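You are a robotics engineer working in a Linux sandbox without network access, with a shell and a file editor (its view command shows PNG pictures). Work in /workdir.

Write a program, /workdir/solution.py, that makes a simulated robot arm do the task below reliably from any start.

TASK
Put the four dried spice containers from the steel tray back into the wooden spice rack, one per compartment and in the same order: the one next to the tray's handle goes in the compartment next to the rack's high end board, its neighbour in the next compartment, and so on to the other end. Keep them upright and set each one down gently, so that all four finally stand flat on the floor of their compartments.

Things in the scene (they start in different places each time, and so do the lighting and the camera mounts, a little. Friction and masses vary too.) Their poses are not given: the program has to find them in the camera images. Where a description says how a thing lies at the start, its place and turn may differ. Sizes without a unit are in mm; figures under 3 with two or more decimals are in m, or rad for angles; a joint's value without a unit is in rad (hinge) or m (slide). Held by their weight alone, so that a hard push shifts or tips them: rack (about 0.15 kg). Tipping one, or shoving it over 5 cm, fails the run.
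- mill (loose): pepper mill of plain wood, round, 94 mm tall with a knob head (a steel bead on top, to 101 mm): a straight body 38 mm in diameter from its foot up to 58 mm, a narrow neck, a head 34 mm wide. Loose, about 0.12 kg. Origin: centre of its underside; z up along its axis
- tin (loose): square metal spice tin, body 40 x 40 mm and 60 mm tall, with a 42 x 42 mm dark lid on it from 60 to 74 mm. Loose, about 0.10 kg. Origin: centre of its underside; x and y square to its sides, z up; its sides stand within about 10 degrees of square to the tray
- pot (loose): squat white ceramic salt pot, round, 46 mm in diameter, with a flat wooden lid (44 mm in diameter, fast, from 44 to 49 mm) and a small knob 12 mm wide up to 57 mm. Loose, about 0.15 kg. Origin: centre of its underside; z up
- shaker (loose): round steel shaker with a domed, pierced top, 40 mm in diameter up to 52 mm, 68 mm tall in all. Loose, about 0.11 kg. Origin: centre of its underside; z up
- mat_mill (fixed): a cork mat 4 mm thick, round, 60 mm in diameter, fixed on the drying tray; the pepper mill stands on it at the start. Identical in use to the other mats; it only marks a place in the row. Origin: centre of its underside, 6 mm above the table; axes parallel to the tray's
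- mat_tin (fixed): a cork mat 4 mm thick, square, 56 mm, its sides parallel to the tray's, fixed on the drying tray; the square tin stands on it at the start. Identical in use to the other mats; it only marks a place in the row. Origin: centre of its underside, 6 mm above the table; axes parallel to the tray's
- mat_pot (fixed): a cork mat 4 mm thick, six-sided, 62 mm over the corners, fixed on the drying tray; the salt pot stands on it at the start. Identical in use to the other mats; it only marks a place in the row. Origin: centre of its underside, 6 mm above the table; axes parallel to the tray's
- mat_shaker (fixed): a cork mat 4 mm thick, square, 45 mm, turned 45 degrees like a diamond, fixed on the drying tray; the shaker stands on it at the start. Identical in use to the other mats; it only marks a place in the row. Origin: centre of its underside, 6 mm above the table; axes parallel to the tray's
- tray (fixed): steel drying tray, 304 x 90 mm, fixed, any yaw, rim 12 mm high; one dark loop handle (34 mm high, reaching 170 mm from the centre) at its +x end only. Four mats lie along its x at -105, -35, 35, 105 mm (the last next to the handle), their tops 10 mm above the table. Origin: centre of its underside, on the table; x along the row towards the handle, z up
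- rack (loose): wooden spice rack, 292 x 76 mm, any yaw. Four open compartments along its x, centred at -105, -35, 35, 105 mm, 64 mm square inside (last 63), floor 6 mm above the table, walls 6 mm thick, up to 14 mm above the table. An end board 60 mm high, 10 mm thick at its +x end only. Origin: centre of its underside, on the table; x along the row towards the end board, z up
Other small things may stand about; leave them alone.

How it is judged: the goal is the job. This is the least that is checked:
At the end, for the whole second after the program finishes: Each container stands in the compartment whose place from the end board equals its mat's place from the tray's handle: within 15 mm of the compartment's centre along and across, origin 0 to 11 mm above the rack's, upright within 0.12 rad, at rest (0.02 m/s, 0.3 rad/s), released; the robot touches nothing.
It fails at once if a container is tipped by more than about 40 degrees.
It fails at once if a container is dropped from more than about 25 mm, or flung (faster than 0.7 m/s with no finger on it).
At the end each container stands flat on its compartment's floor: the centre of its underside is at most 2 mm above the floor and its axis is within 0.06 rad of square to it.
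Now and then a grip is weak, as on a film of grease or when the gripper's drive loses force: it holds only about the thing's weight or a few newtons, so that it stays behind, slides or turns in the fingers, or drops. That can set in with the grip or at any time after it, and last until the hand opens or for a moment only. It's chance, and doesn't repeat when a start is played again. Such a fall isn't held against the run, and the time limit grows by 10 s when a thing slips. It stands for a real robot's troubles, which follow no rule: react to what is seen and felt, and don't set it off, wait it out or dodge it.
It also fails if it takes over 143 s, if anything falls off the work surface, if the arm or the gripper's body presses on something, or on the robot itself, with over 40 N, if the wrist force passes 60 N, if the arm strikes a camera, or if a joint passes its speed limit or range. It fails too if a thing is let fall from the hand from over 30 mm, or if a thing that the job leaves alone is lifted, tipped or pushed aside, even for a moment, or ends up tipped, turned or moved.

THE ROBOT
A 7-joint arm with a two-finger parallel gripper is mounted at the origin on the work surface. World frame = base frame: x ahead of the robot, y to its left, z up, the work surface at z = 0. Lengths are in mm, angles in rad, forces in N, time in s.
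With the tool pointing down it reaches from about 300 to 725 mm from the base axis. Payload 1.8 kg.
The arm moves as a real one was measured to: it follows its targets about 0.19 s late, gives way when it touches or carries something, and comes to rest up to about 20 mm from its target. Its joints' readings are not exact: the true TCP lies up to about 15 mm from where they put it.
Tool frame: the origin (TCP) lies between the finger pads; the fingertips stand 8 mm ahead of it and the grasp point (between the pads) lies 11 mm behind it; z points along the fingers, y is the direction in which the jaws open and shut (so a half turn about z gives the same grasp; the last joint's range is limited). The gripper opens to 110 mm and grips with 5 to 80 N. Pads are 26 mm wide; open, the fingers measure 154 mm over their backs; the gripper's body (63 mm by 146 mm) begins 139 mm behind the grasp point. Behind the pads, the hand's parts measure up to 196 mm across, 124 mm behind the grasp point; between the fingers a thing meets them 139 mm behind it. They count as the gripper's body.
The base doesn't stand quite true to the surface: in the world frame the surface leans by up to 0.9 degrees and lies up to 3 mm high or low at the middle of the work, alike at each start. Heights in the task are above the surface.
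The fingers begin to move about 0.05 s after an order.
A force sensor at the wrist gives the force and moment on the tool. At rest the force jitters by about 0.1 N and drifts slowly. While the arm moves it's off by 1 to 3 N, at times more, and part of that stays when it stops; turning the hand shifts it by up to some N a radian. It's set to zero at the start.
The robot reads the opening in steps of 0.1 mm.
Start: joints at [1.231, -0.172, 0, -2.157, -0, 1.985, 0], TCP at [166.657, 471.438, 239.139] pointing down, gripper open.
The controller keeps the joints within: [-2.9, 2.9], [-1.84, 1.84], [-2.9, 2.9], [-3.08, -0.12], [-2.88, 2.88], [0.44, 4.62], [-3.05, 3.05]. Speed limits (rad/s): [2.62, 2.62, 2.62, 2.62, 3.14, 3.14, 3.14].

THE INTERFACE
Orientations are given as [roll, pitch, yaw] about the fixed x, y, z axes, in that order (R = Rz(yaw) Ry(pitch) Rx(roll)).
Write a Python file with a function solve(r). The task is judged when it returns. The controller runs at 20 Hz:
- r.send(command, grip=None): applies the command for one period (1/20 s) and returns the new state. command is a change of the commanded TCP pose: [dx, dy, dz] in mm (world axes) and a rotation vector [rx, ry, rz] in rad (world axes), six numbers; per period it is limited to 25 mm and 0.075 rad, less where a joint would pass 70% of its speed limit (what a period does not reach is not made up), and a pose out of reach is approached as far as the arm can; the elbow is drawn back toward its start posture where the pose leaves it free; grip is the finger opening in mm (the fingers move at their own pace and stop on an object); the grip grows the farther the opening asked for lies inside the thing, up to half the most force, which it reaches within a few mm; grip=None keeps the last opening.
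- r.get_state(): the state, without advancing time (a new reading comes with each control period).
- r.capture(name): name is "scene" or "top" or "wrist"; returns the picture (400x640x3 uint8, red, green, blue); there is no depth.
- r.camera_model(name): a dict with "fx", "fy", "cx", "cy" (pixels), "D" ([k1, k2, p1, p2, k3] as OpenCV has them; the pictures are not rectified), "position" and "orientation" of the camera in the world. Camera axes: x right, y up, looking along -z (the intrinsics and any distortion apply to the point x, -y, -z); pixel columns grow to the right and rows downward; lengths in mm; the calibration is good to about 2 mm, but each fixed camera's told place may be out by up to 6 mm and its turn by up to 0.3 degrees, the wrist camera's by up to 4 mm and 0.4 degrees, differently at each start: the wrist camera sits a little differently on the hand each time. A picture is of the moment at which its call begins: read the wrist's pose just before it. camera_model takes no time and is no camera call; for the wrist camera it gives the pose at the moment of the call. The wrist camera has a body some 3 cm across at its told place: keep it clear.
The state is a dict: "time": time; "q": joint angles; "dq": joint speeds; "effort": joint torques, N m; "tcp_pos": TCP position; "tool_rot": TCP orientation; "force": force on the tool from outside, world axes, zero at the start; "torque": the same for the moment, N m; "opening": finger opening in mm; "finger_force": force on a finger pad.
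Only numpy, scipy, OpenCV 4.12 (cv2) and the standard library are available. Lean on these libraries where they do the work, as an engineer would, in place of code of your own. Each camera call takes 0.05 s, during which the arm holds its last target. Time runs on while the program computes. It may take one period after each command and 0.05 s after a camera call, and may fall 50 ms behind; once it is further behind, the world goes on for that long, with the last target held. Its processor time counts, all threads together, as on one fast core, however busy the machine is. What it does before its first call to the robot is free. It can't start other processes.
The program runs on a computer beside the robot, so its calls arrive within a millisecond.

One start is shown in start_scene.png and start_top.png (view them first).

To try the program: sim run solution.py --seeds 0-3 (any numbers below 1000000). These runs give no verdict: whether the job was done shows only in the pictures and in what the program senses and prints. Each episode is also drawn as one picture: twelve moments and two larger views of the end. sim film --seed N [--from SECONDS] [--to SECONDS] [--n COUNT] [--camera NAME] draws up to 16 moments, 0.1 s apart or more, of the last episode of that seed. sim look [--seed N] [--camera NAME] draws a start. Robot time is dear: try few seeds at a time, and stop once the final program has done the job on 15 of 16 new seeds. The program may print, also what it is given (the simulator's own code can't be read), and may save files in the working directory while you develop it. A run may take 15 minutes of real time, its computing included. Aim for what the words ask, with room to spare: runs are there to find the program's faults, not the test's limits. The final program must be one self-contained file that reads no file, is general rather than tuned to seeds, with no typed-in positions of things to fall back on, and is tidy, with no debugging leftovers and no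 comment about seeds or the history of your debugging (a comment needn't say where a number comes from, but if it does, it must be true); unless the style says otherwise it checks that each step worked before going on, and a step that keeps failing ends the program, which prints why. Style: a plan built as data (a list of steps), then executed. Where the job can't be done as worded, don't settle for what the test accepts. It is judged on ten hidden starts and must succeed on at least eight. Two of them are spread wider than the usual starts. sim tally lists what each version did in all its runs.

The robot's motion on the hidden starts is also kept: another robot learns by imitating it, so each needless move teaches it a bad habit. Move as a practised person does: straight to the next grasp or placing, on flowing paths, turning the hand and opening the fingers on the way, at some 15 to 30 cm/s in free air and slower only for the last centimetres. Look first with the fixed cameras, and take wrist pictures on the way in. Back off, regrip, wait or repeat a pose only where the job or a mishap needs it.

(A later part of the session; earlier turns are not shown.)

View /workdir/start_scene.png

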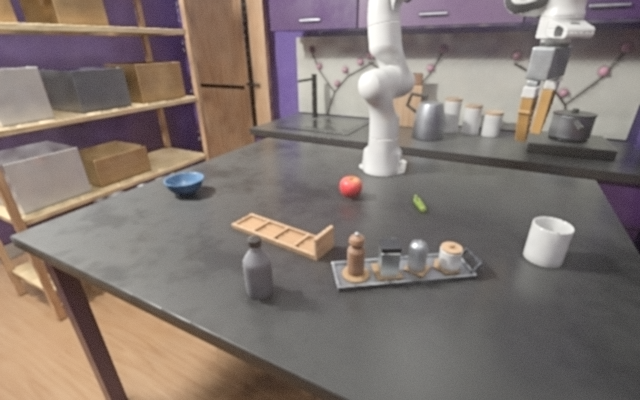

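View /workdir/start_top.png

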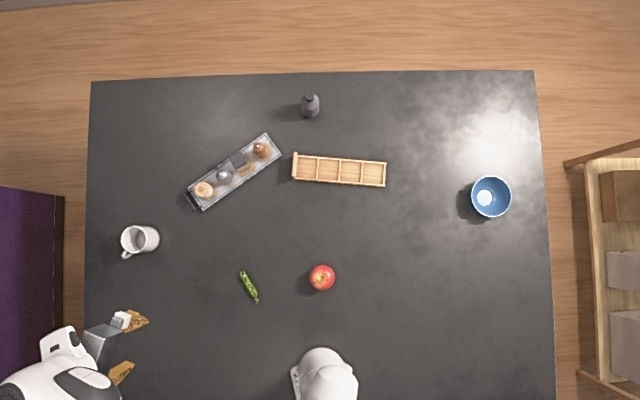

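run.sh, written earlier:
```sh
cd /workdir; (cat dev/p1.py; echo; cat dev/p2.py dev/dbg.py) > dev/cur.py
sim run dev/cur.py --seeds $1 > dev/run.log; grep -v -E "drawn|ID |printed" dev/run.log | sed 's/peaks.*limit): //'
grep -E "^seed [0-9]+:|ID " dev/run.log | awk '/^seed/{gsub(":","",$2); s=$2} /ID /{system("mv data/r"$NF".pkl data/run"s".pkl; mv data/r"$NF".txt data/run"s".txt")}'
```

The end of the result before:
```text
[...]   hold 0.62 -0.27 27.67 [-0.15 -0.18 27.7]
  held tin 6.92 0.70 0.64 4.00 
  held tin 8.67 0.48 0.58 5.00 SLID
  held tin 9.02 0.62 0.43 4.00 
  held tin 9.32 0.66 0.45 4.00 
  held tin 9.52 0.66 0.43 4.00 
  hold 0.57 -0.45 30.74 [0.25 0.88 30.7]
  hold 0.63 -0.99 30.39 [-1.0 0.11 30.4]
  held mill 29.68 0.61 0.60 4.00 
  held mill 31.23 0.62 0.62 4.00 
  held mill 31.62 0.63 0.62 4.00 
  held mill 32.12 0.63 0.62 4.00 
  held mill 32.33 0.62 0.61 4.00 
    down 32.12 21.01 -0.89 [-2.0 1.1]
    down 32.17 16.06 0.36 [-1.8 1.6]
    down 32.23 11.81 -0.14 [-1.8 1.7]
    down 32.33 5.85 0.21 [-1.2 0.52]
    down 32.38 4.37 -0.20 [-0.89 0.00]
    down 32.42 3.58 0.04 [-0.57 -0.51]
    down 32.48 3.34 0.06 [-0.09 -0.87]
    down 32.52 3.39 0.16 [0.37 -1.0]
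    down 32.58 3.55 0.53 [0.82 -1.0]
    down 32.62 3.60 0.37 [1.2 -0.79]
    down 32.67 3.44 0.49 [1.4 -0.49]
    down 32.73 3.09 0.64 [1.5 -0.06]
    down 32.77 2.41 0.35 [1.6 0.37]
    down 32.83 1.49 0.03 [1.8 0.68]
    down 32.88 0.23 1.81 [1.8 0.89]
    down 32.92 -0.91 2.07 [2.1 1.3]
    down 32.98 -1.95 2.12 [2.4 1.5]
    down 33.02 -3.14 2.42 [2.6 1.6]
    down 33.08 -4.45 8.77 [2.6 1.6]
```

```bash
cd /workdir; python3 - <<'E'
import sys; sys.path.insert(0,'dev')
from ed import F
f=F('dev/p2.py')
f.rep("""        need[:2] = np.maximum(need[:2], start[2] + lift_off)
""","""        need[:2] = np.maximum(need[:2], start[2] + lift_off)
        if distance + 60 * swing < 16 and goal[2] < start[2] + 6 and not lift_off:
            need[:] = min(start[2], goal[2]) - 4  # already over the goal: straight down
""")
f.rep("[under_way].max(initial=0)","[under_way].max(initial=0.35 * bool(lift_off))")
f.cut("    def place_goal","    def _roomiest",'''    def set_down_goal(self, item, spot, yaw):
        along, _, depth = item.local.p if item is self.held else (0, 0, item.kind.grip_height)
        return np.r_[level(*spot, yaw)((-along, 0, depth)), 0, 0, yaw]

    def place_goal(self, item):
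        yaw = self.rack.hand_yaw + wrap(self.rack.pose.yaw - self.rack.hand_yaw, np.pi)
        return self.set_down_goal(item, self.rack.pose((item.slot, 0, RACK_FLOOR)), yaw)

''')
f.rep("lifted = arm.at[2] + (10 if held else 25)","lifted = arm.at[2] + (18 if held else 25)")
f.cut("    def close_on","        seen = tool.inv() @ item.pose",'''    def close_on(self, item):
        """Close the fingers gently, check the grip, and measure where the container sits in it."""
        arm, width = self.arm, item.kind.width
        for opening in np.r_[np.arange(arm.state["opening"] - 8, width, -6), [width - SQUEEZE] * 8]:
            arm.step(arm.reference, opening)
            if arm.state["finger_force"] > FIRM:
                break
        view, tool = arm.wrist_view()
        DBG('  gripped', arm.state['time'], arm.state['opening'], arm.state['finger_force'], arm.at - self.grasp_goal(item))
        missed = not -6.5 < arm.state["opening"] - width < 4
        if missed or arm.state["finger_force"] < FIRM:
            self.open_fingers(width + GRASP_GAP)
            raise Mishap(item, "is not between the fingers" if missed else "is gripped too weakly", lost=missed)
''')
f.rep("JOINT_7_ROOM = 2.5","FIRM = 28  # a sound grip presses with 40 N\nJOINT_7_ROOM = 2.5")
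f.cut("    def place(self","    def find(",'''    def place(self, item):
        arm, source, source_yaw = self.arm, (self.arm.tool @ item.local).p, self.arm.reference[5]
        target, depth = partial(self.place_goal, item), item.local.p[2]

        def look(close):
            view, tool = arm.wrist_view()
            self.see_held(view, tool)
            self.see_fixture(self.rack, view, tool)
            if close and not self.rack.seen:
                raise Failure("the wrist camera does not find the rack")

        for _ in self.lower(target, look, on_lift=lambda: self.see_held(*arm.wrist_view())):
            slipping = arm.state["finger_force"] < FIRM or item.local.p[2] > depth
            if slipping and np.linalg.norm(arm.reference[:2] - source[:2]) < 25 < np.linalg.norm(target()[:2] - source[:2]):
                self.put_back(partial(self.set_down_goal, item, source, source_yaw))
        for attempt in range(TRIES):
            if arm.at[2] > target()[2] + 5:
                look(False)
            DBG('  touched', arm.state['time'], arm.at[2] - target()[2], arm.at[:2] - target()[:2])
            clear_of_walls = np.linalg.norm(arm.at[:2] - target()[:2]) < 4
            if arm.at[2] < target()[2] + 5 or attempt and clear_of_walls:
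                break
            for _ in self.lower(target, look):
                pass
        else:
            raise Failure(f"the {item.name} keeps touching something above the floor of its compartment")
        self.let_go()
        self.unchecked, item.hand_yaw = item, self.rack.hand_yaw
        self.open_fingers(item.kind.width + RELEASE_GAP)

    def put_back(self, target):
        item = self.held
        for _ in self.lower(target, creep_from=np.clip(self.arm.reference[2] - target()[2], 0, 10)):
            pass
        self.let_go()
        self.open_fingers(item.kind.width + GRASP_GAP)
        raise Mishap(item, "slips in the fingers", lost=False)

    def lower(self, target, look=None, on_lift=None, creep_from=CREEP_FROM):
        """Carry the held container to a target and down until it touches something; yields every period."""
        arm, item = self.arm, self.held
        pushes, empty = [], 0
        for left in self.travel(lambda: target() + (0, 0, creep_from, 0, 0, 0),
                                item.kind.width - SQUEEZE, look, on_lift, CREEP):
            empty = empty + 1 if arm.state["finger_force"] < 0.3 else 0
            if empty > 2 and on_lift:
                self.let_go()
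                raise Mishap(item, "has slipped out of the fingers", lost=True)
            pushes.append(arm.state["force"][2])
            push = pushes[-1] - np.median(pushes[-12:])
            if left < 0.1:
                DBG('    down', arm.state['time'], arm.at[2] - target()[2], push, arm.at[:2] - target()[:2])
            # In a weak grip the container rides up the fingers instead of pushing back.
            bottomed = left < 0 and arm.at[2] - target()[2] + item.local.p[2] < item.kind.grip_height - 8
            if bottomed or left < 0.7 and push > (3 if left < 0 else 6):
                arm.reference[2] = arm.at[2] + 1
                return
            yield

''')
f.rep("if empty > 2 and on_lift:","if empty > 2:")
f.cut("    def let_go","        item.support, height =",'''    def let_go(self):
        """Note that the held container has left the hand and stands, as far as is known, below it."""
        item, self.held = self.held, None
        pose = self.arm.tool @ item.local
''')
f.save()
s=open('dev/inj.py').read()
s=s.replace("s.w+(0.5 if _MODE=='stay' else 3)","s.w+3").replace("        return s.r.send(c,g)","""        return s.mod(s.r.send(c,g))
    def get_state(s): return s.mod(s.r.get_state())
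    def mod(s,st):
        if _MODE=='stay' and st['time']<=s.until: st=dict(st,finger_force=_FF)
        return st""").replace("if g>s.w+5","if g>s.w+9").replace("else: g=s.w+3","else: g=s.w+(0.2 if _MODE=='stay' else 3)")
open('dev/inj.py','w').write(s)
E
bash dev/run.sh 18,21 "_MODE='stay';_NTH=1;_FF=9"; grep -m1 -A22 gripped data/run21.txt | cut -c1-100;  bash dev/run.sh 18,21,12 "_MODE='stay';_NTH=1;_FF=40"; for n in 18 21 12; do grep -m1 -A30 gripped data/run$n.txt | grep -v -E "down|fix" | head -11| cut -c1-100; done
```

```text
seed 18: ran (33.93 s, 0.47 s of it while the program computed)
  {'wrist_N': 6.5, 'joint_speed': 0.26}
    the pot slips in the fingers
    all four containers stand in the rack
seed 21: ran (33.45 s, 0.5 s of it while the program computed)
  {'wrist_N': 6.55, 'joint_speed': 0.29}
    the shaker slips in the fingers
    all four containers stand in the rack
2 run
  gripped 4.95 37.12 40.00 [0.13 0.11 -1.7 -0.01 0.01 0.00]
  hold 0.60 0.26 27.32 [0.68 -0.84 27.3]
arch 4.95 top 92.52 gate 61.94 cross 0.35 1.40 fall 1.25 0.67
arch 5.15 top 56.59 gate 48.72 cross 0.00 0.30 fall 0.00 0.43
    down 5.65 9.85 0.24 [6.2 1.7]
    down 5.70 9.86 0.00 [5.2 1.3]
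    down 5.75 9.59 -0.22 [3.8 0.92]
    down 5.80 9.15 -0.06 [2.1 0.45]
    down 5.85 8.59 0.01 [0.46 0.08]
    down 5.90 7.81 -0.55 [-1.1 -0.19]
    down 5.95 6.90 0.33 [-2.5 -0.33]
    down 6.00 6.04 -0.02 [-3.7 -0.26]
    down 6.05 5.40 -0.07 [-4.6 -0.13]
    down 6.10 4.92 0.56 [-5.2 0.03]
    down 6.15 4.63 0.55 [-5.4 0.26]
    down 6.20 4.28 0.52 [-5.3 0.35]
    down 6.25 3.64 0.58 [-5.1 0.34]
    down 6.30 2.58 0.36 [-4.9 0.33]
    down 6.35 0.90 0.18 [-4.6 0.31]
    down 6.40 -1.19 0.10 [-4.2 0.26]
    down 6.45 -3.75 0.37 [-3.9 0.22]
    down 6.50 -6.58 0.95 [-3.5 0.12]
MISHAP 6.65 the shaker slips in the fingers
seed 18: ran (38.65 s, 0.4 s of it while the program computed)
  {'wrist_N': 7.04, 'joint_speed': 0.27}
    the pot slips in the fingers
    the tin slips in the fingers
    all four containers stand in the rack
seed 21: ran (13.27 s, 1.82 s of it while the program computed)
  {'wrist_N': 3.57, 'joint_speed': 0.23}
    the shaker has slipped out of the fingers
    stopped: the shaker does not stand upright anywhere near where it was lost
seed 12: ran (41.19 s, 0.54 s of it while the program computed)
  {'wrist_N': 6.5, 'joint_speed': 0.28}
    the mill slips in the fingers
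    the tin slips in the fingers
    all four containers stand in the rack
3 run
  gripped 5.25 43.01 39.94 [-0.28 -0.50 -1.4 -0.01 0.01 -0.00]
  hold 0.69 0.90 25.56 [1.5 0.41 25.5]
arch 5.25 top 146.74 gate 57.24 cross 0.47 2.10 fall 1.61 1.13
  held pot 5.95 0.58 0.68 19.00 SLID
arch 5.95 top 113.64 gate 63.26 cross 0.00 0.34 fall 0.00 0.76
  gripped 4.95 37.12 40.00 [0.13 0.11 -1.7 -0.01 0.01 0.00]
  hold 0.60 0.26 27.32 [0.68 -0.84 27.3]
arch 4.95 top 92.52 gate 61.94 cross 0.35 1.40 fall 1.25 0.67
  held shaker 5.60 0.34 0.57 19.00 SLID
  held shaker 6.35 0.13 0.12 8.00 
  held shaker 6.80 0.20 0.25 8.00 
  held shaker 7.10 0.18 0.21 16.00 
  held shaker 7.30 0.13 0.24 28.00 
  gripped 5.64 35.20 39.86 [1.0 -0.11 -2.1 -0.01 0.01 0.00]
  hold 0.60 0.14 29.93 [1.4 0.17 29.9]
arch 5.64 top 85.22 gate 64.75 cross 0.35 1.59 fall 1.52 0.59
  held mill 6.29 0.37 0.59 22.00 SLID
arch 6.29 top 92.78 gate 85.25 cross 0.00 0.37 fall 0.31 0.51
```

```bash
cd /workdir; python3 dev/weak.py 18 12; for n in 18 12; do grep -v down data/run$n.txt | grep -B6 -A1 "tin slips" | cut -c1-100; done
```

```text
18 t 16.8-18.1 F [0.1 9.2 1.8 1.7 1.6 1.7 1.7] open [40.6 39.9 39.9 39.9]
18 t 26.4-29.9 F [ 7.4 33.  32.6 32.6 32.6 32.6 32.6 32.6 32.6 32.6 32.6 32.6 32.6 32.6 32.6 32.6 32.6] open [38.5 36.6 36.6 36.6 36.6 36.6 36.6 36.6 36.6]
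12 t 18.0-19.4 F [1.  9.4 7.9 7.8 7.7 7.8 7.8] open [40.6 39.7 39.7 39.7]
12 t 21.8-24.8 F [ 1.4 39.9 39.9 30.1 30.  30.  30.  30.  30.  30.  30.  30.  30.  30. ] open [40.6 38.7 38.9 38.9 38.9 38.9 38.9]
  item tin 0.67 [-0.95 2.1 9.9] 0.14
  at grasp 16.55 [1.3 -2.3 0.95 -0.01 0.01 -0.00]
  gripped 16.90 39.55 40.00 [1.9 -0.09 -2.0 -0.01 0.01 0.00]
  hold 0.65 -0.94 28.05 [-2.4 0.35 28.1]
arch 16.90 top 81.17 gate 59.27 cross 0.35 1.15 fall 1.11 0.62
arch 17.05 top 52.26 gate 48.26 cross 0.00 0.31 fall 0.00 0.00
MISHAP 18.25 the tin slips in the fingers
arch 18.25 top 112.80 gate 108.08 cross 0.58 0.32 fall 0.83 0.93
  item tin 0.74 [1.3 0.38 10.0] -0.14
  at grasp 17.79 [0.60 -2.3 1.9 -0.01 0.01 0.01]
  gripped 18.14 39.55 39.99 [1.6 0.18 -1.2 -0.01 0.01 -0.00]
  hold 0.66 -0.69 28.88 [0.03 -0.11 28.9]
arch 18.14 top 80.65 gate 62.78 cross 0.35 1.64 fall 1.59 0.57
arch 18.29 top 51.75 gate 47.75 cross 0.00 0.30 fall 0.00 0.00
MISHAP 19.49 the tin slips in the fingers
arch 19.49 top 113.28 gate 108.94 cross 0.50 0.31 fall 0.84 0.93
```

```bash
cd /workdir; python3 - <<'E'
import sys; sys.path.insert(0,'dev')
from ed import F
f=F('dev/p1.py')
f.cut("@dataclass","# ---------------------------------------------------------------- fitting",'''# How a container looks from above: its parts, points on it that are wood, and points that are not.
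Aspect = namedtuple("Aspect", "parts wooden plain")


@dataclass
class Kind:
    standing: Aspect
    lying: Aspect
    mat: np.ndarray
    width: float
    height: float
    grip_height: float  # of the TCP above the underside
    symmetry: float = 0.0  # the turn about its axis after which it looks the same; 0 for any
    square: bool = False

    @property
    def radius(self):
        return self.width * (0.62 if self.square else 0.5)

    @property
    def turns(self):
        return np.linspace(0, self.symmetry, 8, endpoint=False) if self.symmetry else (0,)

    def aspect(self, pose):
        return self.lying if pose.lies else self.standing


def axis(*heights):
    return box((0,), (0,), heights)


BEAD = Part(ball(4.7, 97), STEEL)
TIN = [Part(box((-20.6, 20.6), (-20.6, 20.6), (61, 73)), ANY), Part(box((-20, 20), (-20, 20), (0, 60)), ANY)]
POT_BODY = Part(lathe((22.3, 0), (22.3, 44)), ANY)
SHAKER_BODY = Part(lathe((20, 0), (20, 52), (17, 60), (10, 66), (2, 68)), ANY)
SHAKER_HOLES = [Part(lathe((1.3, 0), sides=6) + centre, DARK) for centre in lathe((7.1, 68), sides=6)]
KINDS = {
    "mill": Kind(
        Aspect([BEAD, Part(lathe((14.8, 89)), ANY), Part(lathe((16.5, 77)), ANY), Part(lathe((19, 0), (19, 58)), ANY)],
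               lathe((11, 91)), lathe((2.5, 100))),
        Aspect([BEAD, Part(lathe((12, 70), (17, 77), (15, 89), (6, 94)), ANY),
                Part(lathe((19, 0), (19, 58), (13, 65)), ANY)], axis(10, 25, 40, 55, 82), axis()),
        mat=lathe((30, 6), (30, 10)), width=38, height=101, grip_height=32),
    "tin": Kind(
        Aspect(TIN, axis(), lathe((8, 74), (17, 74))),
        Aspect(TIN, axis(), axis(10, 30, 50, 67)),
        mat=box((-28, 28), (-28, 28), (6, 10)), width=42, height=74, grip_height=30, symmetry=np.pi / 2, square=True),
    "pot": Kind(
        Aspect([Part(lathe((5.4, 57)), ANY), Part(lathe((22, 49)), ANY), POT_BODY], lathe((10, 49), (18, 49)), axis()),
        Aspect([Part(lathe((6, 49), (6, 57)), WOOD), Part(lathe((22, 44), (22, 49)), WOOD), POT_BODY],
               axis(53), axis(8, 16, 24, 32)),
        mat=lathe((31, 6), (31, 10), sides=6), width=46, height=57, grip_height=27),
    "shaker": Kind(
        Aspect([SHAKER_BODY] + SHAKER_HOLES, axis(), lathe((4, 68), (10, 66))),
        Aspect([SHAKER_BODY], axis(), axis(10, 25, 40, 55)),
        mat=lathe((31.8, 6), (31.8, 10), sides=4), width=40, height=68, grip_height=29, symmetry=np.pi / 3),
}


''')
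f.rep('''    def tilt(self):
        return np.arccos(np.clip(self.R[2, 2], -1, 1))''','''    def lies(self):
        return self.R[2, 2] < 0.7''')
f.rep("list(product(xs, ys, zs)), float)","list(product(xs, ys, zs)), float).reshape(-1, 3)")
f.save()

f=F('dev/p2.py')
f.cut("def colour_mismatch","# ---------------------------------------------------------------- paths",'''def colour_mismatch(view, kind, pose):
    """From 0 to 1: how far the colours of a container at this pose are from what they should be."""
    _, wooden, plain = kind.aspect(pose)
    return max(abs(woodiness(sample(view.image, view.project(pose(points))[None])).mean() - wanted)
               for points, wanted in ((wooden, 1), (plain, 0)) if len(points))


def fit_container(view, kind, guesses, reach):
    """Fit a container that is near one of the guesses: (score, pose)."""
    lies, parts = guesses[0].lies, kind.aspect(guesses[0]).parts
    may_turn = lies or kind.symmetry
    nudges = nudge_grid(reach, 1, dyaw=(-0.2, -0.1, 0, 0.1, 0.2) if may_turn and len(guesses) == 1 else (0,))
    _, pose = max((view.search(parts, guess, nudges, view.blocked, 4, 1, reluctance=4e-4) for guess in guesses),
                  key=lambda fit: fit[0])
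    spread = (3, 3, 0.1, 1e-4, 1e-4, 0.1 if may_turn else 1e-4)
    score, pose = view.refine(parts, pose, pose, spread, view.blocked, (3, 2, 2) if lies else (1.5, 1.5))
    LOG('fit', parts, pose, view.blocked)
    return score - 0.5 * max(0.0, colour_mismatch(view, kind, pose) - 0.3), pose


class Fixture:
    """The tray, the rack or the bare table. Its pose is kept as the arm's own readings see it."""

    def __init__(self, pose, parts=(), half_size=(0, 0), seat=0, rim=0):
        self.pose, self.parts, self.half_size = pose, parts, half_size
        self.seat, self.rim = seat, rim  # the heights at which a container stands or lies on it
        self.seen, self.seen_from = False, None
        self.hand_yaw = 0.0

    def covers(self, point, margin=0):
        return within(point, self.pose, *np.add(self.half_size, margin))


class Item:
    """A container: it rests at `local` on its support, or is held at `local` in the tool frame."""

    def __init__(self, name, slot, support):
        self.name, self.kind, self.slot = name, KINDS[name], slot
        self.support, self.local = support, level(slot, 0, support.seat)
        self.hand_yaw, self.hand_lean = support.hand_yaw, 0.0  # how to grasp it
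        self.seen = False
        self.slid = 0.0  # down the fingers since it was grasped

    @property
    def pose(self):
        return self.support.pose @ self.local

    def solids(self, pose):
        return [pose(part.corners) for part in self.kind.aspect(pose).parts]

    def spheres(self, pose):
        """(x, y, z, radius) of two balls that reach its underside and its top."""
        radius = self.kind.radius
        return np.c_[pose(axis(radius, self.kind.height - radius)), [radius] * 2]

    def columns(self, pose):
        """The same as obstacles: (x, y, radius, top)."""
        return [[x, y, radius, z + radius] for x, y, z, radius in self.spheres(pose)]


''')
f.cut("def hand_discs","class Arch",'''def hand_spheres(opening, load=((0, 0, -7, 15),)):
    """The hand, its camera and its load as balls (x, y, z, radius) in the tool frame."""
    fingers = [(0, s * (opening / 2 + out), z, radius) for s in (-1, 1)
               for out, z, radius in ((2, -5, 13), (10, -45, 15), (22, -88, 18), (28, -128, 18))]
    body = [(0, y, -190, 40) for y in (-45, 0, 45)] + [(66, -13, -212, 25), (0, 0, -270, 55), (0, 0, -350, 75)]
    return np.vstack([fingers, body, load])


def sweep(path, spheres, columns):
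    """For tool vectors: each ball's sideways gap to each column, and each ball's depth below the TCP."""
    turned = Rotation.from_rotvec(path[:, 3:] * [1, 1, 0]) * Rotation.from_rotvec(path[:, 3:] * [0, 0, 1])
    offsets = spheres[:, :3] @ FLIP @ turned.as_matrix().transpose(0, 2, 1)
    centres = path[:, None, :2] + offsets[..., :2]
    gaps = cdist(centres.reshape(-1, 2), columns[:, :2]).reshape(*centres.shape[:2], -1)
    return gaps - spheres[:, 3:] - columns[:, 2], spheres[:, 3] - offsets[..., 2]


def elbow_room(goals, spheres, columns):
    """For each tool vector, the least sideways gap to a column that is high enough to be in the way."""
    gaps, depths = sweep(goals, spheres, columns)
    in_the_way = (goals[:, 2:3] - depths)[..., None] < columns[:, 3] + 8
    return np.where(in_the_way, gaps, np.inf).min((1, 2))


def comfortable(goal):
    """Whether the wrist is within the arm's reach and the last joint well within its range."""
    wrist = to_pose(goal)((0, 0, -340))
    twist = abs(goal[5] - np.arctan2(wrist[1], wrist[0]))
    return twist < JOINT_7_ROOM and (not goal[3:5].any() or 340 < np.hypot(*wrist[:2]) < 680 and twist < 1.9)


''')
f.rep("JOINT_7_ROOM = 2.5\n",""); f.rep("HEADROOM, SIDE_ROOM = 20, 18\n","HEADROOM, SIDE_ROOM = 20, 18\nJOINT_7_ROOM = 2.5\n")
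f.rep("def __init__(self, start, goal, discs, columns, floor, lift_off=0.0):","def __init__(self, start, goal, spheres, columns, floor, lift_off=0.0, direct=False):")
f.rep("self._heights(start, goal, s, discs, columns, floor)","self._heights(start, goal, s, spheres, columns, floor)")
f.rep("""        if distance + 60 * swing < 16 and goal[2] < start[2] + 6 and not lift_off:
            need[:] = min(start[2], goal[2]) - 4  # already over the goal: straight down
""","""        if direct:
            need[:] = min(start[2], goal[2]) - 4
""")
f.cut("    def _heights","    def _time_to",'''    def _heights(start, goal, s, spheres, columns, floor):
        """The least TCP height at each share s of the crossing."""
        from_ends = np.minimum(s, 1 - s) * np.linalg.norm(goal[:2] - start[:2])
        room = np.minimum(SIDE_ROOM, 2 + 0.4 * from_ends)
        gaps, depths = sweep(start + s[:, None] * (goal - start), spheres, columns)
        tops = np.where(gaps < room[:, None, None], columns[:, 3], floor).max(2, initial=floor)
        return (tops + depths).max(1) + HEADROOM * np.minimum(1, 0.6 + from_ends / 60)

''')
f.rep("def to_vector(",'''def attitude(yaw, lean=0.0):
    """The last three entries of such a vector for a hand that leans towards its own x axis."""
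    return -lean * np.sin(yaw), lean * np.cos(yaw), yaw


def to_vector(''')
f.rep("        self.tray, self.rack, self.table = Fixture(tray, TRAY_RIM + mats), Fixture(rack, RACK), Fixture(Pose(), [])\n","""        self.tray = Fixture(tray, TRAY_RIM + mats, (152, 45), seat=10, rim=10)
        self.rack = Fixture(rack, RACK, (146, 38), seat=6, rim=13)
        self.table = Fixture(Pose())
""")
f.cut("            others = [other.column(self.rack","            return arch.duration",'''            poses = {other: self.rack.pose @ self.compartment(other) if other in done else other.pose
                     for other in self.items if other is not item}
            spheres = hand_spheres(item.kind.width, item.spheres(Pose((0, 0, item.kind.grip_height), FLIP)))
            arch = Arch(sources[item], targets[item], spheres, self.columns(poses), WALL_TOP, LIFT_OFF)
''')
f.cut("    def columns(self, containers","    # ---- looking",'''    def columns(self, poses=None, but=None):
        """Everything that stands up from the table, as (x, y, radius, top)."""
        poses = poses or {item: item.pose for item in self.items if item.support and item is not but}
        containers = [column for item, pose in poses.items() for column in item.columns(pose)]
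        ends = [[*fixture.pose((x, y, 0))[:2], radius, fixture.pose.p[2] + top] for y in range(-32, 33, 8)
                for fixture, x, radius, top in ((self.rack, 141, 6, 60), (self.tray, 162, 9, 34))]
        clutter = np.c_[self.clutter, np.tile((6, CLUTTER_TOP), (len(self.clutter), 1))]
        return np.vstack([containers + ends, clutter])

    def compartment(self, item):
        return level(item.slot, 0, self.rack.seat)

    def support_at(self, point):
        return next((fixture for fixture in (self.tray, self.rack) if fixture.covers(point)), self.table)

    def bare_table(self, point):
        """Whether a container can be stood at this point, with room for the fingers around it."""
        columns = self.columns()
        return (not self.tray.covers(point, 40) and not self.rack.covers(point, 40)
                and (np.linalg.norm(columns[:, :2] - point[:2], axis=1) - columns[:, 2]).min() > 60)

    def grasp_goal(self, item):
        pose, yaw = item.pose, item.hand_yaw
        if pose.lies:
            yaw += wrap(np.arctan2(pose.R[1, 2], pose.R[0, 2]) - yaw, np.pi)
        elif item.kind.square:
            yaw += wrap(pose.yaw - yaw, np.pi / 2)
        point = pose((0, 0, item.kind.grip_height + 4 * pose.lies)) + (0, 0, 4 * pose.lies)
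        return np.r_[point, attitude(yaw, item.hand_lean)]

    def set_down_goal(self, item, spot, yaw):
        """The tool vector that stands a container upright on a spot."""
        hold = item.local if item is self.held else Pose((0, 0, item.kind.grip_height), FLIP)
        lean = -np.arctan2(hold.R[0, 2], -hold.R[2, 2]) if item.hand_lean else 0.0
        goal = np.r_[0, 0, 0, attitude(yaw, lean)]
        goal[:3] = spot - to_pose(goal)(hold.p)
        return goal

    def place_goal(self, item):
        yaw = self.rack.hand_yaw + wrap(self.rack.pose.yaw - self.rack.hand_yaw, np.pi)
        return self.set_down_goal(item, self.rack.pose(self.compartment(item).p), yaw)

    def choose_grasp(self, item):
        """Set the hand's yaw and lean for a stray container so that the hand keeps clear of other things."""
        pose = item.pose
        if pose.lies:  # leaning over its top, so that the hand can stand it up by leaning the other way
            heading = np.arctan2(pose.R[1, 2], pose.R[0, 2])
            options = [(heading + k * np.pi, lean * (-1) ** k) for k in range(-2, 3) for lean in (0.8, 0.6, 0.4)]
        else:
            step = np.pi / 2 if item.kind.square else np.pi / 12
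            options = [(pose.yaw + k * step, 0.0) for k in range(-24, 25)]
        spheres, columns = hand_spheres(item.kind.width + GRASP_GAP), self.columns(but=item)
        merits = {}
        for item.hand_yaw, item.hand_lean in options:
            goal = self.grasp_goal(item)
            room = elbow_room(goal[None], spheres, columns)[0]
            if comfortable(goal) and room > 0:
                merits[item.hand_yaw, item.hand_lean] = (min(room, 20) + 10 * abs(item.hand_lean)
                                                         - 3 * abs(item.hand_yaw - self.rack.hand_yaw))
        if not merits:
            raise Failure(f"the hand cannot get at the {item.name}")
        item.hand_yaw, item.hand_lean = max(merits, key=merits.get)

    def choose_standing_place(self, item):
        """The nearest tool vector that stands the held container on bare table, with the hand leaning."""
        at = self.arm.reference
        spots = [spot for spot in nudge_grid(240, 40)[:, :3] + (*at[:2], self.table.pose.p[2])
                 if 380 < np.hypot(*spot[:2]) < 680 and spot[0] > 300 and self.bare_table(spot)]
        goals = [self.set_down_goal(item, spot, yaw) for spot in spots for yaw in np.radians(range(-150, 151, 30))]
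        spheres, columns = hand_spheres(item.kind.width + GRASP_GAP), self.columns()
        for goal in sorted(goals, key=lambda g: np.linalg.norm(g[:2] - at[:2]) + 100 * abs(g[5] - at[5])):
            if comfortable(goal) and elbow_room(goal[None], spheres, columns)[0] > 25:
                return goal
        raise Failure(f"there is no room to stand the {item.name} up")

''')
f.rep("if item.seen or item.kind.square else","if item.seen or item.kind.square else")
f.rep("fit_upright(","fit_container(")
f.rep("see_standing","see_resting"); f.rep("Fit a standing container to a wrist picture","Fit a container that is not held to a wrist picture")
f.rep("pose, parts = tool @ item.local, item.kind.parts","pose, parts = tool @ item.local, item.kind.standing.parts")
f.rep("LOG('fit', item.kind.parts, tool @ item.local","LOG('fit', parts, tool @ item.local")
f.rep("""        if slid:
            item.local = Pose(item.local.p + (0, 0, pose.p[2] - seen.p[2]), item.local.R)
""","""        if slid:
            item.slid += pose.p[2] - seen.p[2]
            item.local = Pose(item.local.p + (0, 0, pose.p[2] - seen.p[2]), item.local.R)
""")
f.rep("        return slid\n",""); f.rep("in the fingers; True if it has.","in the fingers.")
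f.rep("""            if not self.rack.seen:
                self.rack.pose.p[2] = pose.p[2]
""","""            if not self.rack.seen:
                self.rack.pose.p[2] = pose.p[2]
            self.table.pose.p[2] = pose.p[2]
""")
f.cut("    def _support_at","    # ---- moving",'''    def scan_for(self, item, view, tool, around):
        """The best (score, pose) for a container standing or lying anywhere near a point."""
        kind = item.kind
        known = self._covered(view, tool, but=item)
        for fixture in (self.tray, self.rack):
            line = view.outline(fixture.parts, fixture.pose, known, 1)
            for pixel in np.rint(view.project(fixture.pose(line.points))).astype(int):
                cv2.circle(known, tuple(map(int, pixel)), 1, 1, -1)
        edges = cv2.Canny(cv2.GaussianBlur(view.image, (0, 0), 1), 20, 45) * (1 - known) > 0
        edges_near = cv2.boxFilter(edges.astype(np.float32), -1, (71, 71), normalize=False)
        on_side = Pose((-kind.height / 2, 0, kind.width / 2), turn((0, np.pi / 2, 0)))
        fine, coarse = nudge_grid(15, 1.5), nudge_grid(18, 3, dyaw=(-0.09, 0, 0.09))
        fits = []
        for spot in around + nudge_grid(150, 30)[:, :3]:
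            if sample(edges_near, view.project(spot)[None, None]) < 70:
                continue
            support = self.support_at(spot)
            z = support.pose.p[2]
            guesses = [(level(*spot[:2], z + support.seat, yaw), fine, 1.2) for yaw in kind.turns]
            guesses += [(level(*spot[:2], z + support.rim, yaw) @ on_side, coarse, 2.5)
                        for yaw in np.radians(range(0, 360, 15))]
            for guess, nudges, blur in guesses:
                score, pose = view.search(kind.aspect(guess).parts, guess, nudges, 0 * known, 7, blur, known)
                fits.append((score - 0.5 * colour_mismatch(view, kind, pose), pose))
        fits.sort(key=lambda fit: -fit[0])
        likely = [pose for _, pose in fits if pose.lies][:12] + [pose for _, pose in fits if not pose.lies][:6]
        fits = []
        for pose in likely:
            _, pose = fit_container(view, kind, [pose], 3)
            score, _ = view.search(kind.aspect(pose).parts, pose, nudge_grid(0, 1), 0 * known, 2, 1.2, known)
            fits.append((score - 0.5 * colour_mismatch(view, kind, pose), pose))
        DBG('  cands', [(round(float(s), 2), p.lies, p.p.round().tolist()) for s, p in sorted(fits, key=lambda fit: -fit[0])[:8]])
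        return max(fits, key=lambda fit: fit[0], default=(0.0, None))

''')
f.cut("        discs = hand_discs(opening, held","        DBG('arch'",'''        spheres = hand_spheres(opening, held.spheres(held.local)) if held else hand_spheres(max(grip, opening))
        way = goal - arm.reference
        direct = np.linalg.norm(way[:2]) + 60 * np.linalg.norm(way[3:]) < 16 and abs(way[2]) < 25
        arch = Arch(arm.reference, goal, spheres, self.columns(), floor, lift_off,
                    direct and not lift_off and (not held or way[2] < 1))
''')
f.rep("look=None, on_lift=None, creep=0.0):","look=None, lift_off=0.0, creep=0.0):")
f.rep("look(close) is called on the way in, on_lift() soon after the hand has begun to rise.","look(close) is called on the way in. Soon after the hand has begun to rise, the container\n        that it has just grasped or released is looked at.")
f.rep("        on_lift = on_lift or (self.unchecked and self.check_placed)\n","        on_lift = self.check_placed if self.unchecked else self.check_held if lift_off and look else None\n")
f.rep("    def check_placed(self):","    def check_held(self):\n        self.see_held(*self.arm.wrist_view())\n\n    def check_placed(self):")
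f.cut("        item.support, height =","    # ---- steps",'''        item.support = self.support_at(pose.p)
        item.local = item.support.pose.inv() @ level(*pose.p[:2], item.support.pose.p[2] + item.support.seat, pose.yaw)
        item.hand_yaw, item.hand_lean = self.arm.reference[5], 0.0

''')
f.rep("""        for left in self.travel(partial(self.grasp_goal, item), width + GRASP_GAP, look):
""","""        pushes = []
        for left in self.travel(partial(self.grasp_goal, item), width + GRASP_GAP, look):
            pushes.append(arm.state["force"][2])
            if pushes[-1] - np.median(pushes[-20:]) > 12:
                arm.reference[2] = arm.at[2] + 3
                raise Mishap(item, "or something beside it is in the way of the fingers", lost=True)
""")
f.rep("""            if np.linalg.norm(tool.p[:2] - item.pose.p[:2]) < 45:""","""            if np.linalg.norm(tool.p[:2] - self.grasp_goal(item)[:2]) < 45:""")
f.rep("            if close and not any(sightings):","            if close and not any(sightings) and not item.pose.lies:")
f.cut("        seen = tool.inv() @ item.pose","    def lower(",'''        hold = tool.inv() @ item.pose
        if not item.pose.lies:
            hold = Pose(hold.p * (1, 0, 1), FLIP if item.kind.square else hold.R)
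            score, pose = fit_container(view, item.kind, [tool @ hold], 4)
            DBG('  hold', score, hold.p[0], hold.p[2], tool.inv()(pose.p))
            if score > FITS:
                hold = tool.inv() @ pose
        item.support, item.local, item.slid, self.held = None, hold, 0.0, item

    def place(self, item):
        arm, target = self.arm, partial(self.place_goal, item)
        source, watched = (arm.tool @ item.local).p, arm.state["time"]

        def look(close):
            view, tool = arm.wrist_view()
            self.see_held(view, tool)
            self.see_fixture(self.rack, view, tool)
            if close and not self.rack.seen:
                raise Failure("the wrist camera does not find the rack")

        for _ in self.lower(target, look, LIFT_OFF):
            if np.linalg.norm(target()[:2] - arm.at[:2]) > 80:
                if arm.state["finger_force"] < FIRM and arm.state["time"] > watched + 0.3:
                    watched = arm.state["time"]
                    self.check_held()
                self.put_down_if_slipping(source)
        for attempt in range(TRIES):
            if arm.at[2] > target()[2] + 5:
                look(False)
            DBG('  touched', arm.state['time'], arm.at[2] - target()[2], arm.at[:2] - target()[:2])
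            clear_of_walls = np.linalg.norm(arm.at[:2] - target()[:2]) < 4
            if arm.at[2] < target()[2] + 5 or attempt and clear_of_walls:
                break
            deque(self.lower(target, look), 0)
        else:
            raise Failure(f"the {item.name} keeps touching something above the floor of its compartment")
        self.let_go()
        self.unchecked = item
        self.open_fingers(item.kind.width + RELEASE_GAP)

    def put_down_if_slipping(self, source):
        """A grip that fails is given up where the container came from, or else on the first bare table."""
        arm, item = self.arm, self.held
        force = arm.state["finger_force"]
        ahead = np.r_[arm.reference[:2], self.table.pose.p[2]]
        if (force < FIRM or item.slid) and np.linalg.norm(arm.at[:2] - source[:2]) < 15:
            spot, yaw = source, item.hand_yaw + wrap(arm.at[5] - item.hand_yaw)
        elif (0.3 < force < FEEBLE or item.slid > 6) and self.bare_table(ahead):
            spot, yaw = ahead, arm.reference[5]
        else:
            return
        target = partial(self.set_down_goal, item, spot, yaw)
        deque(self.lower(target, creep_from=np.clip(arm.reference[2] - target()[2], 0, 12)), 0)
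        self.let_go()
        self.open_fingers(item.kind.width + GRASP_GAP)
        raise Mishap(item, "slips in the fingers", lost=False)

    def stand_up(self, item):
        """Take a container that lies on its side and stand it on the table."""
        self.pick(item)
        goal = self.choose_standing_place(item)
        deque(self.lower(goal.copy, lift_off=70), 0)
        self.let_go()
        self.open_fingers(item.kind.width + GRASP_GAP)
        self.move_to(self.arm.reference + (0, 0, item.kind.height + 20, 0, 0, 0), self.arm.state["opening"])

''')
f.rep("spot, yaw = source, item.hand_yaw + wrap(arm.at[5] - item.hand_yaw)","spot, yaw = source, arm.at[5]")
f.rep("def lower(self, target, look=None, on_lift=None,","def lower(self, target, look=None, lift_off=0.0,"); f.rep("look, on_lift, CREEP):","look, lift_off, CREEP):")
f.rep("arm.at[2] - target()[2] + item.local.p[2] < item.kind.grip_height - 8","arm.at[2] - target()[2] + item.slid < -7")
f.rep("FIRM = 28  # a sound grip presses with 40 N","FIRM, FEEBLE = 36, 5  # finger forces; a sound grip presses with 40 N")
f.cut("    def find(","    def withdraw",'''    def find(self, item):
        """Look from above for a container that is not where it was thought to be; returns any steps it calls for."""
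        arm, spot = self.arm, item.pose((0, 0, item.kind.height / 2))
        spot[2] = self.table.pose.p[2]
        if arm.reference[2] < spot[2] + 110:
            self.move_to(np.r_[arm.reference[:2], spot[2] + 135, arm.reference[3:]], arm.state["opening"])
        yaw = np.clip(arm.reference[5], *np.arctan2(spot[1], spot[0]) + np.array([-2, 2]))
        self.move_to(np.r_[level(*spot, yaw)((-50, 0, 150)), attitude(yaw)], 108)
        view, tool = arm.wrist_view()
        for fixture in (self.tray, self.rack):
            self.see_fixture(fixture, view, tool)
        LOG('scan', item.name, spot, self.tray, self.rack, [(i.name, i.slot, i.support and i.pose.p, i.support and i.pose.R) for i in self.items])
        score, pose = self.scan_for(item, view, tool, spot)
        DBG('  scan', score, pose and pose.p - spot, pose and pose.lies)
        if score < FITS:
            raise Failure(f"the {item.name} is nowhere to be seen near where it was lost")
        item.support = self.support_at(pose.p)
        item.local, item.seen = item.support.pose.inv() @ pose, True
        self.choose_grasp(item)
        DBG('  grasp', item.hand_yaw, item.hand_lean)
        return [Step("stand_up", item), Step("find", item)] if pose.lies else None

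''')
f.rep("max(item.column(item.pose)[3] for item in self.items) + 30","self.rack.pose.p[2] + max(item.kind.height for item in self.items) + 35")
f.rep("""                getattr(job, steps[0].action)(steps[0].item)
                steps.pop(0)
""","""                steps[:1] = getattr(job, steps[0].action)(steps[0].item) or []
""")
f.save()
f=F('dev/p1.py')
f.rep("import Counter, namedtuple","import Counter, deque, namedtuple"); f.rep("from scipy.spatial.transform","from scipy.spatial.distance import cdist\nfrom scipy.spatial.transform")
f.rep("MAT_TOP, RACK_FLOOR = 10, 6\n",""); f.cut("HANDLE = ","\n\n","")
f.rep("return grid[::2, ::2, :2][taken[::2, ::2]]","return grid[::3, ::3, :2][taken[::3, ::3]]")
f.save()
f=F('dev/dbg.py')
f.rep("    _L.append","    if k=='scan': a=(a[0],a[1],*[([tuple(p) for p in x.parts],x.pose.p.copy(),x.pose.R) for x in a[2:4]],a[4])\n    _L.append")
f.save()
E
sed -i "s/if t\[0\] in('fix'/if t[0]=='cands': continue\n        if t[0] in('fix'/" dev/sum.py
bash dev/run.sh 4,11,12,6 "_MODE='drop';_NTH=1;_DIST=100"; for n in 4 11 12 6; do echo == $n; grep -v -E "down|fix|held" data/run$n.txt | grep -A22 INJECT | cut -c1-200; done
```

```text
seed 4: ran (52.22 s, 5.27 s of it while the program computed)
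  {'wrist_N': 7.54, 'joint_speed': 0.64}
    the mill has slipped out of the fingers
    all four containers stand in the rack
seed 11: ran (49.82 s, 7.32 s of it while the program computed)
  {'wrist_N': 8.45, 'joint_speed': 0.61}
    the tin has slipped out of the fingers
    the mill slips in the fingers
    all four containers stand in the rack
seed 12: ran (43.94 s, 3.09 s of it while the program computed)
  {'wrist_N': 7.06, 'joint_speed': 0.28}
    the mill has slipped out of the fingers
    the pot slips in the fingers
    the pot slips in the fingers
    all four containers stand in the rack
seed 6: ran (51.21 s, 5.26 s of it while the program computed)
  {'wrist_N': 10.46, 'joint_speed': 0.7}
    the shaker has slipped out of the fingers
    the mill slips in the fingers
    all four containers stand in the rack
4 run
== 4
INJECT 5.57 [449.7 102.7 96.2]
MISHAP 5.82 the mill has slipped out of the fingers
arch 5.82 top 142.76 gate 128.76 cross 0.00 0.30 fall 0.61 0.00
arch 6.72 top 157.76 gate 41.98 cross 0.00 0.43 fall 0.37 0.00
  cands [(0.71, np.True_, [470.0, 34.0, 26.0]), (0.71, np.True_, [470.0, 34.0, 26.0]), (0.7, np.True_, [470.0, 34.0, 26.0]), (0.7, np.True_, [470.0, 34.0, 26.0]), (0.7, np.True_, [470.0, 34.0, 26.0]),
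  scan 0.71 [12.5 -10.0 18.3] True
  grasp -0.94 0.80
arch 7.47 top 161.76 gate 67.55 cross 0.00 2.18 fall 1.31 1.41
  item mill 0.61 [361.2 29.0 19.0] -0.96
  item mill 0.32 [363.4 25.6 19.0] -1.17
  item mill 0.33 [362.1 29.0 19.0] 2.21
  at grasp 12.93 [2.3 2.4 2.4 0.00 0.01 -0.03]
  gripped 13.33 31.87 39.94 [2.0 -0.36 -0.22 0.01 0.01 -0.02]
arch 13.33 top 104.10 gate 70.47 cross 0.41 1.77 fall 1.71 0.73
arch 16.43 top 168.14 gate 130.02 cross 0.00 0.30 fall 1.18 0.00
arch 17.88 top 172.14 gate 41.38 cross 0.00 0.86 fall 0.39 0.52
  cands [(0.69, np.False_, [496.0, -19.0, 7.0]), (0.68, np.False_, [496.0, -18.0, 7.0]), (0.58, np.True_, [555.0, -108.0, 39.0]), (0.54, np.True_, [552.0, -106.0, 39.0]), (0.38, np.True_, [613.0, 14.0
  scan 0.69 [7.4 -19.6 -0.39] False
  grasp 1.05 0.00
arch 19.13 top 161.11 gate 128.13 cross 0.00 2.38 fall 1.97 1.34
  item mill 0.65 [390.4 -21.3 0.00] -0.00
  item mill 0.65 [389.4 -21.3 0.00] -0.00
  item mill 0.62 [389.2 -18.3 -0.00] -0.00
== 11
INJECT 5.77 [462.9 -5.3 94.2]
MISHAP 6.07 the tin has slipped out of the fingers
arch 6.07 top 138.49 gate 97.49 cross 0.00 0.30 fall 0.62 0.00
arch 6.97 top 153.49 gate 39.86 cross 0.00 0.45 fall 0.37 0.00
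  cands [(0.71, np.True_, [377.0, -85.0, 24.0]), (0.71, np.True_, [377.0, -85.0, 24.0]), (0.71, np.True_, [377.0, -85.0, 24.0]), (0.71, np.True_, [377.0, -85.0, 24.0]), (0.71, np.True_, [377.0, -85.0,
  scan 0.71 [-77.6 -12.5 20.8] True
  grasp 0.17 0.80
arch 7.72 top 157.49 gate 72.53 cross 0.00 1.10 fall 0.31 1.39
  item tin 0.70 [273.0 -84.9 21.0] -1.91
  item tin 0.41 [278.5 -82.1 21.0] -1.87
  item tin 0.40 [275.2 -84.1 21.0] -1.93
  at grasp 13.39 [-1.5 -0.85 3.8 -0.00 0.01 -0.00]
  gripped 13.74 38.02 39.95 [1.2 -0.95 -1.5 -0.00 0.01 -0.00]
arch 13.74 top 102.25 gate 64.69 cross 0.40 1.89 fall 1.80 0.76
arch 17.24 top 130.07 gate 99.21 cross 0.00 0.30 fall 0.97 0.00
arch 18.49 top 153.30 gate 38.25 cross 0.00 0.86 fall 0.51 0.00
  cands [(0.72, np.False_, [430.0, -77.0, 2.0]), (0.72, np.False_, [430.0, -77.0, 2.0]), (0.69, np.False_, [430.0, -77.0, 2.0]), (0.69, np.False_, [430.0, -77.0, 2.0]), (0.65, np.False_, [432.0, -77.0
  scan 0.72 [14.5 3.4 -0.98] False
  grasp 1.01 0.00
arch 19.69 top 157.30 gate 96.66 cross 0.00 0.50 fall 0.28 1.36
  item tin 0.61 [327.4 -75.2 -0.01] 1.02
  item tin 0.44 [326.4 -75.5 -0.01] 1.03
  item tin 0.47 [326.2 -74.1 -0.02] 1.03
== 12
INJECT 6.84 [564.1 45.0 87.9]
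MISHAP 7.24 the mill has slipped out of the fingers
arch 7.24 top 139.51 gate 125.51 cross 0.00 0.30 fall 0.67 0.00
arch 8.19 top 154.51 gate 41.62 cross 0.00 0.57 fall 0.37 0.00
  cands [(0.63, np.False_, [572.0, 118.0, 4.0]), (0.58, np.False_, [572.0, 119.0, 4.0]), (0.46, np.True_, [525.0, 141.0, 36.0]), (0.45, np.True_, [529.0, 166.0, 23.0]), (0.45, np.True_, [573.0, 205.0,
  scan 0.63 [-5.6 -20.9 -0.17] False
  grasp 0.79 0.00
arch 9.09 top 158.51 gate 125.53 cross 0.00 0.41 fall 0.28 1.34
  item mill 0.61 [677.4 117.1 0.00] 0.00
  item mill 0.71 [677.3 117.6 0.01] 0.00
  item mill 0.69 [677.2 117.9 0.01] 0.00
  item mill 0.66 [675.6 120.2 0.01] -0.00
  at grasp 13.34 [0.48 -1.9 1.5 -0.01 0.01 0.00]
  gripped 13.69 35.20 39.93 [1.2 0.07 -0.55 -0.01 0.01 -0.00]
  hold 0.62 -0.43 31.42 [0.17 -0.59 31.4]
arch 13.69 top 76.58 gate 65.12 cross 0.35 0.63 fall 0.69 0.53
  touched 15.94 -1.40 [-0.90 -0.79]
arch 16.09 top 144.37 gate 112.90 cross 0.72 1.89 fall 2.20 1.15
  item mill 0.66 [0.62 0.54 4.7] 2.35
  item tin 0.71 [1.2 -0.21 10.0] -0.13
  item tin 0.73 [1.7 0.04 10.0] -0.13
  item tin 0.71 [1.2 0.46 10.0] -0.14
  at grasp 19.49 [0.08 -2.9 3.0 -0.01 0.01 0.02]
== 6
INJECT 6.16 [582.9 -25.3 127.1]
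MISHAP 6.41 the shaker has slipped out of the fingers
arch 6.41 top 155.98 gate 40.45 cross 0.00 0.58 fall 0.53 0.00
  cands [(0.48, np.True_, [577.0, -142.0, 38.0]), (0.45, np.True_, [541.0, -188.0, 38.0]), (0.44, np.True_, [585.0, -151.0, 38.0]), (0.44, np.True_, [585.0, -151.0, 38.0]), (0.44, np.True_, [534.0, -1
  scan 0.48 [0.68 -53.0 31.9] True
  grasp -2.37 0.80
arch 7.31 top 159.98 gate 80.55 cross 0.00 1.82 fall 1.06 1.31
  item shaker 0.60 [-68.4 33.4 33.3] 3.01
  item shaker 0.53 [-69.4 34.0 33.3] 3.00
  item shaker 0.49 [-70.0 35.7 33.3] 3.00
  at grasp 12.57 [0.23 -2.4 3.5 -0.01 0.02 -0.01]
  gripped 12.93 36.35 39.75 [1.1 1.4 0.57 0.00 0.01 -0.00]
arch 12.93 top 107.84 gate 64.34 cross 0.59 1.87 fall 1.94 0.88
arch 16.62 top 125.05 gate 86.82 cross 0.00 0.30 fall 0.93 0.00
arch 17.82 top 146.83 gate 40.23 cross 0.00 0.88 fall 0.53 0.00
  cands [(0.6, np.False_, [463.0, -218.0, 1.0]), (0.59, np.False_, [463.0, -218.0, 1.0]), (0.41, np.True_, [513.0, -230.0, 21.0]), (0.41, np.True_, [513.0, -230.0, 21.0]), (0.4, np.True_, [513.0, -230
  scan 0.60 [-1.8 -12.7 4.4] False
  grasp -0.95 0.00
arch 19.02 top 150.83 gate 89.59 cross 0.00 0.70 fall 0.28 1.33
  item shaker 0.65 [425.8 -218.3 0.00] 0.62
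  item shaker 0.63 [424.8 -216.9 0.00] 0.62
  item shaker 0.66 [424.7 -215.5 0.00] 0.62
  at grasp 22.76 [0.48 -1.0 2.8 0.00 0.04 0.01]
```

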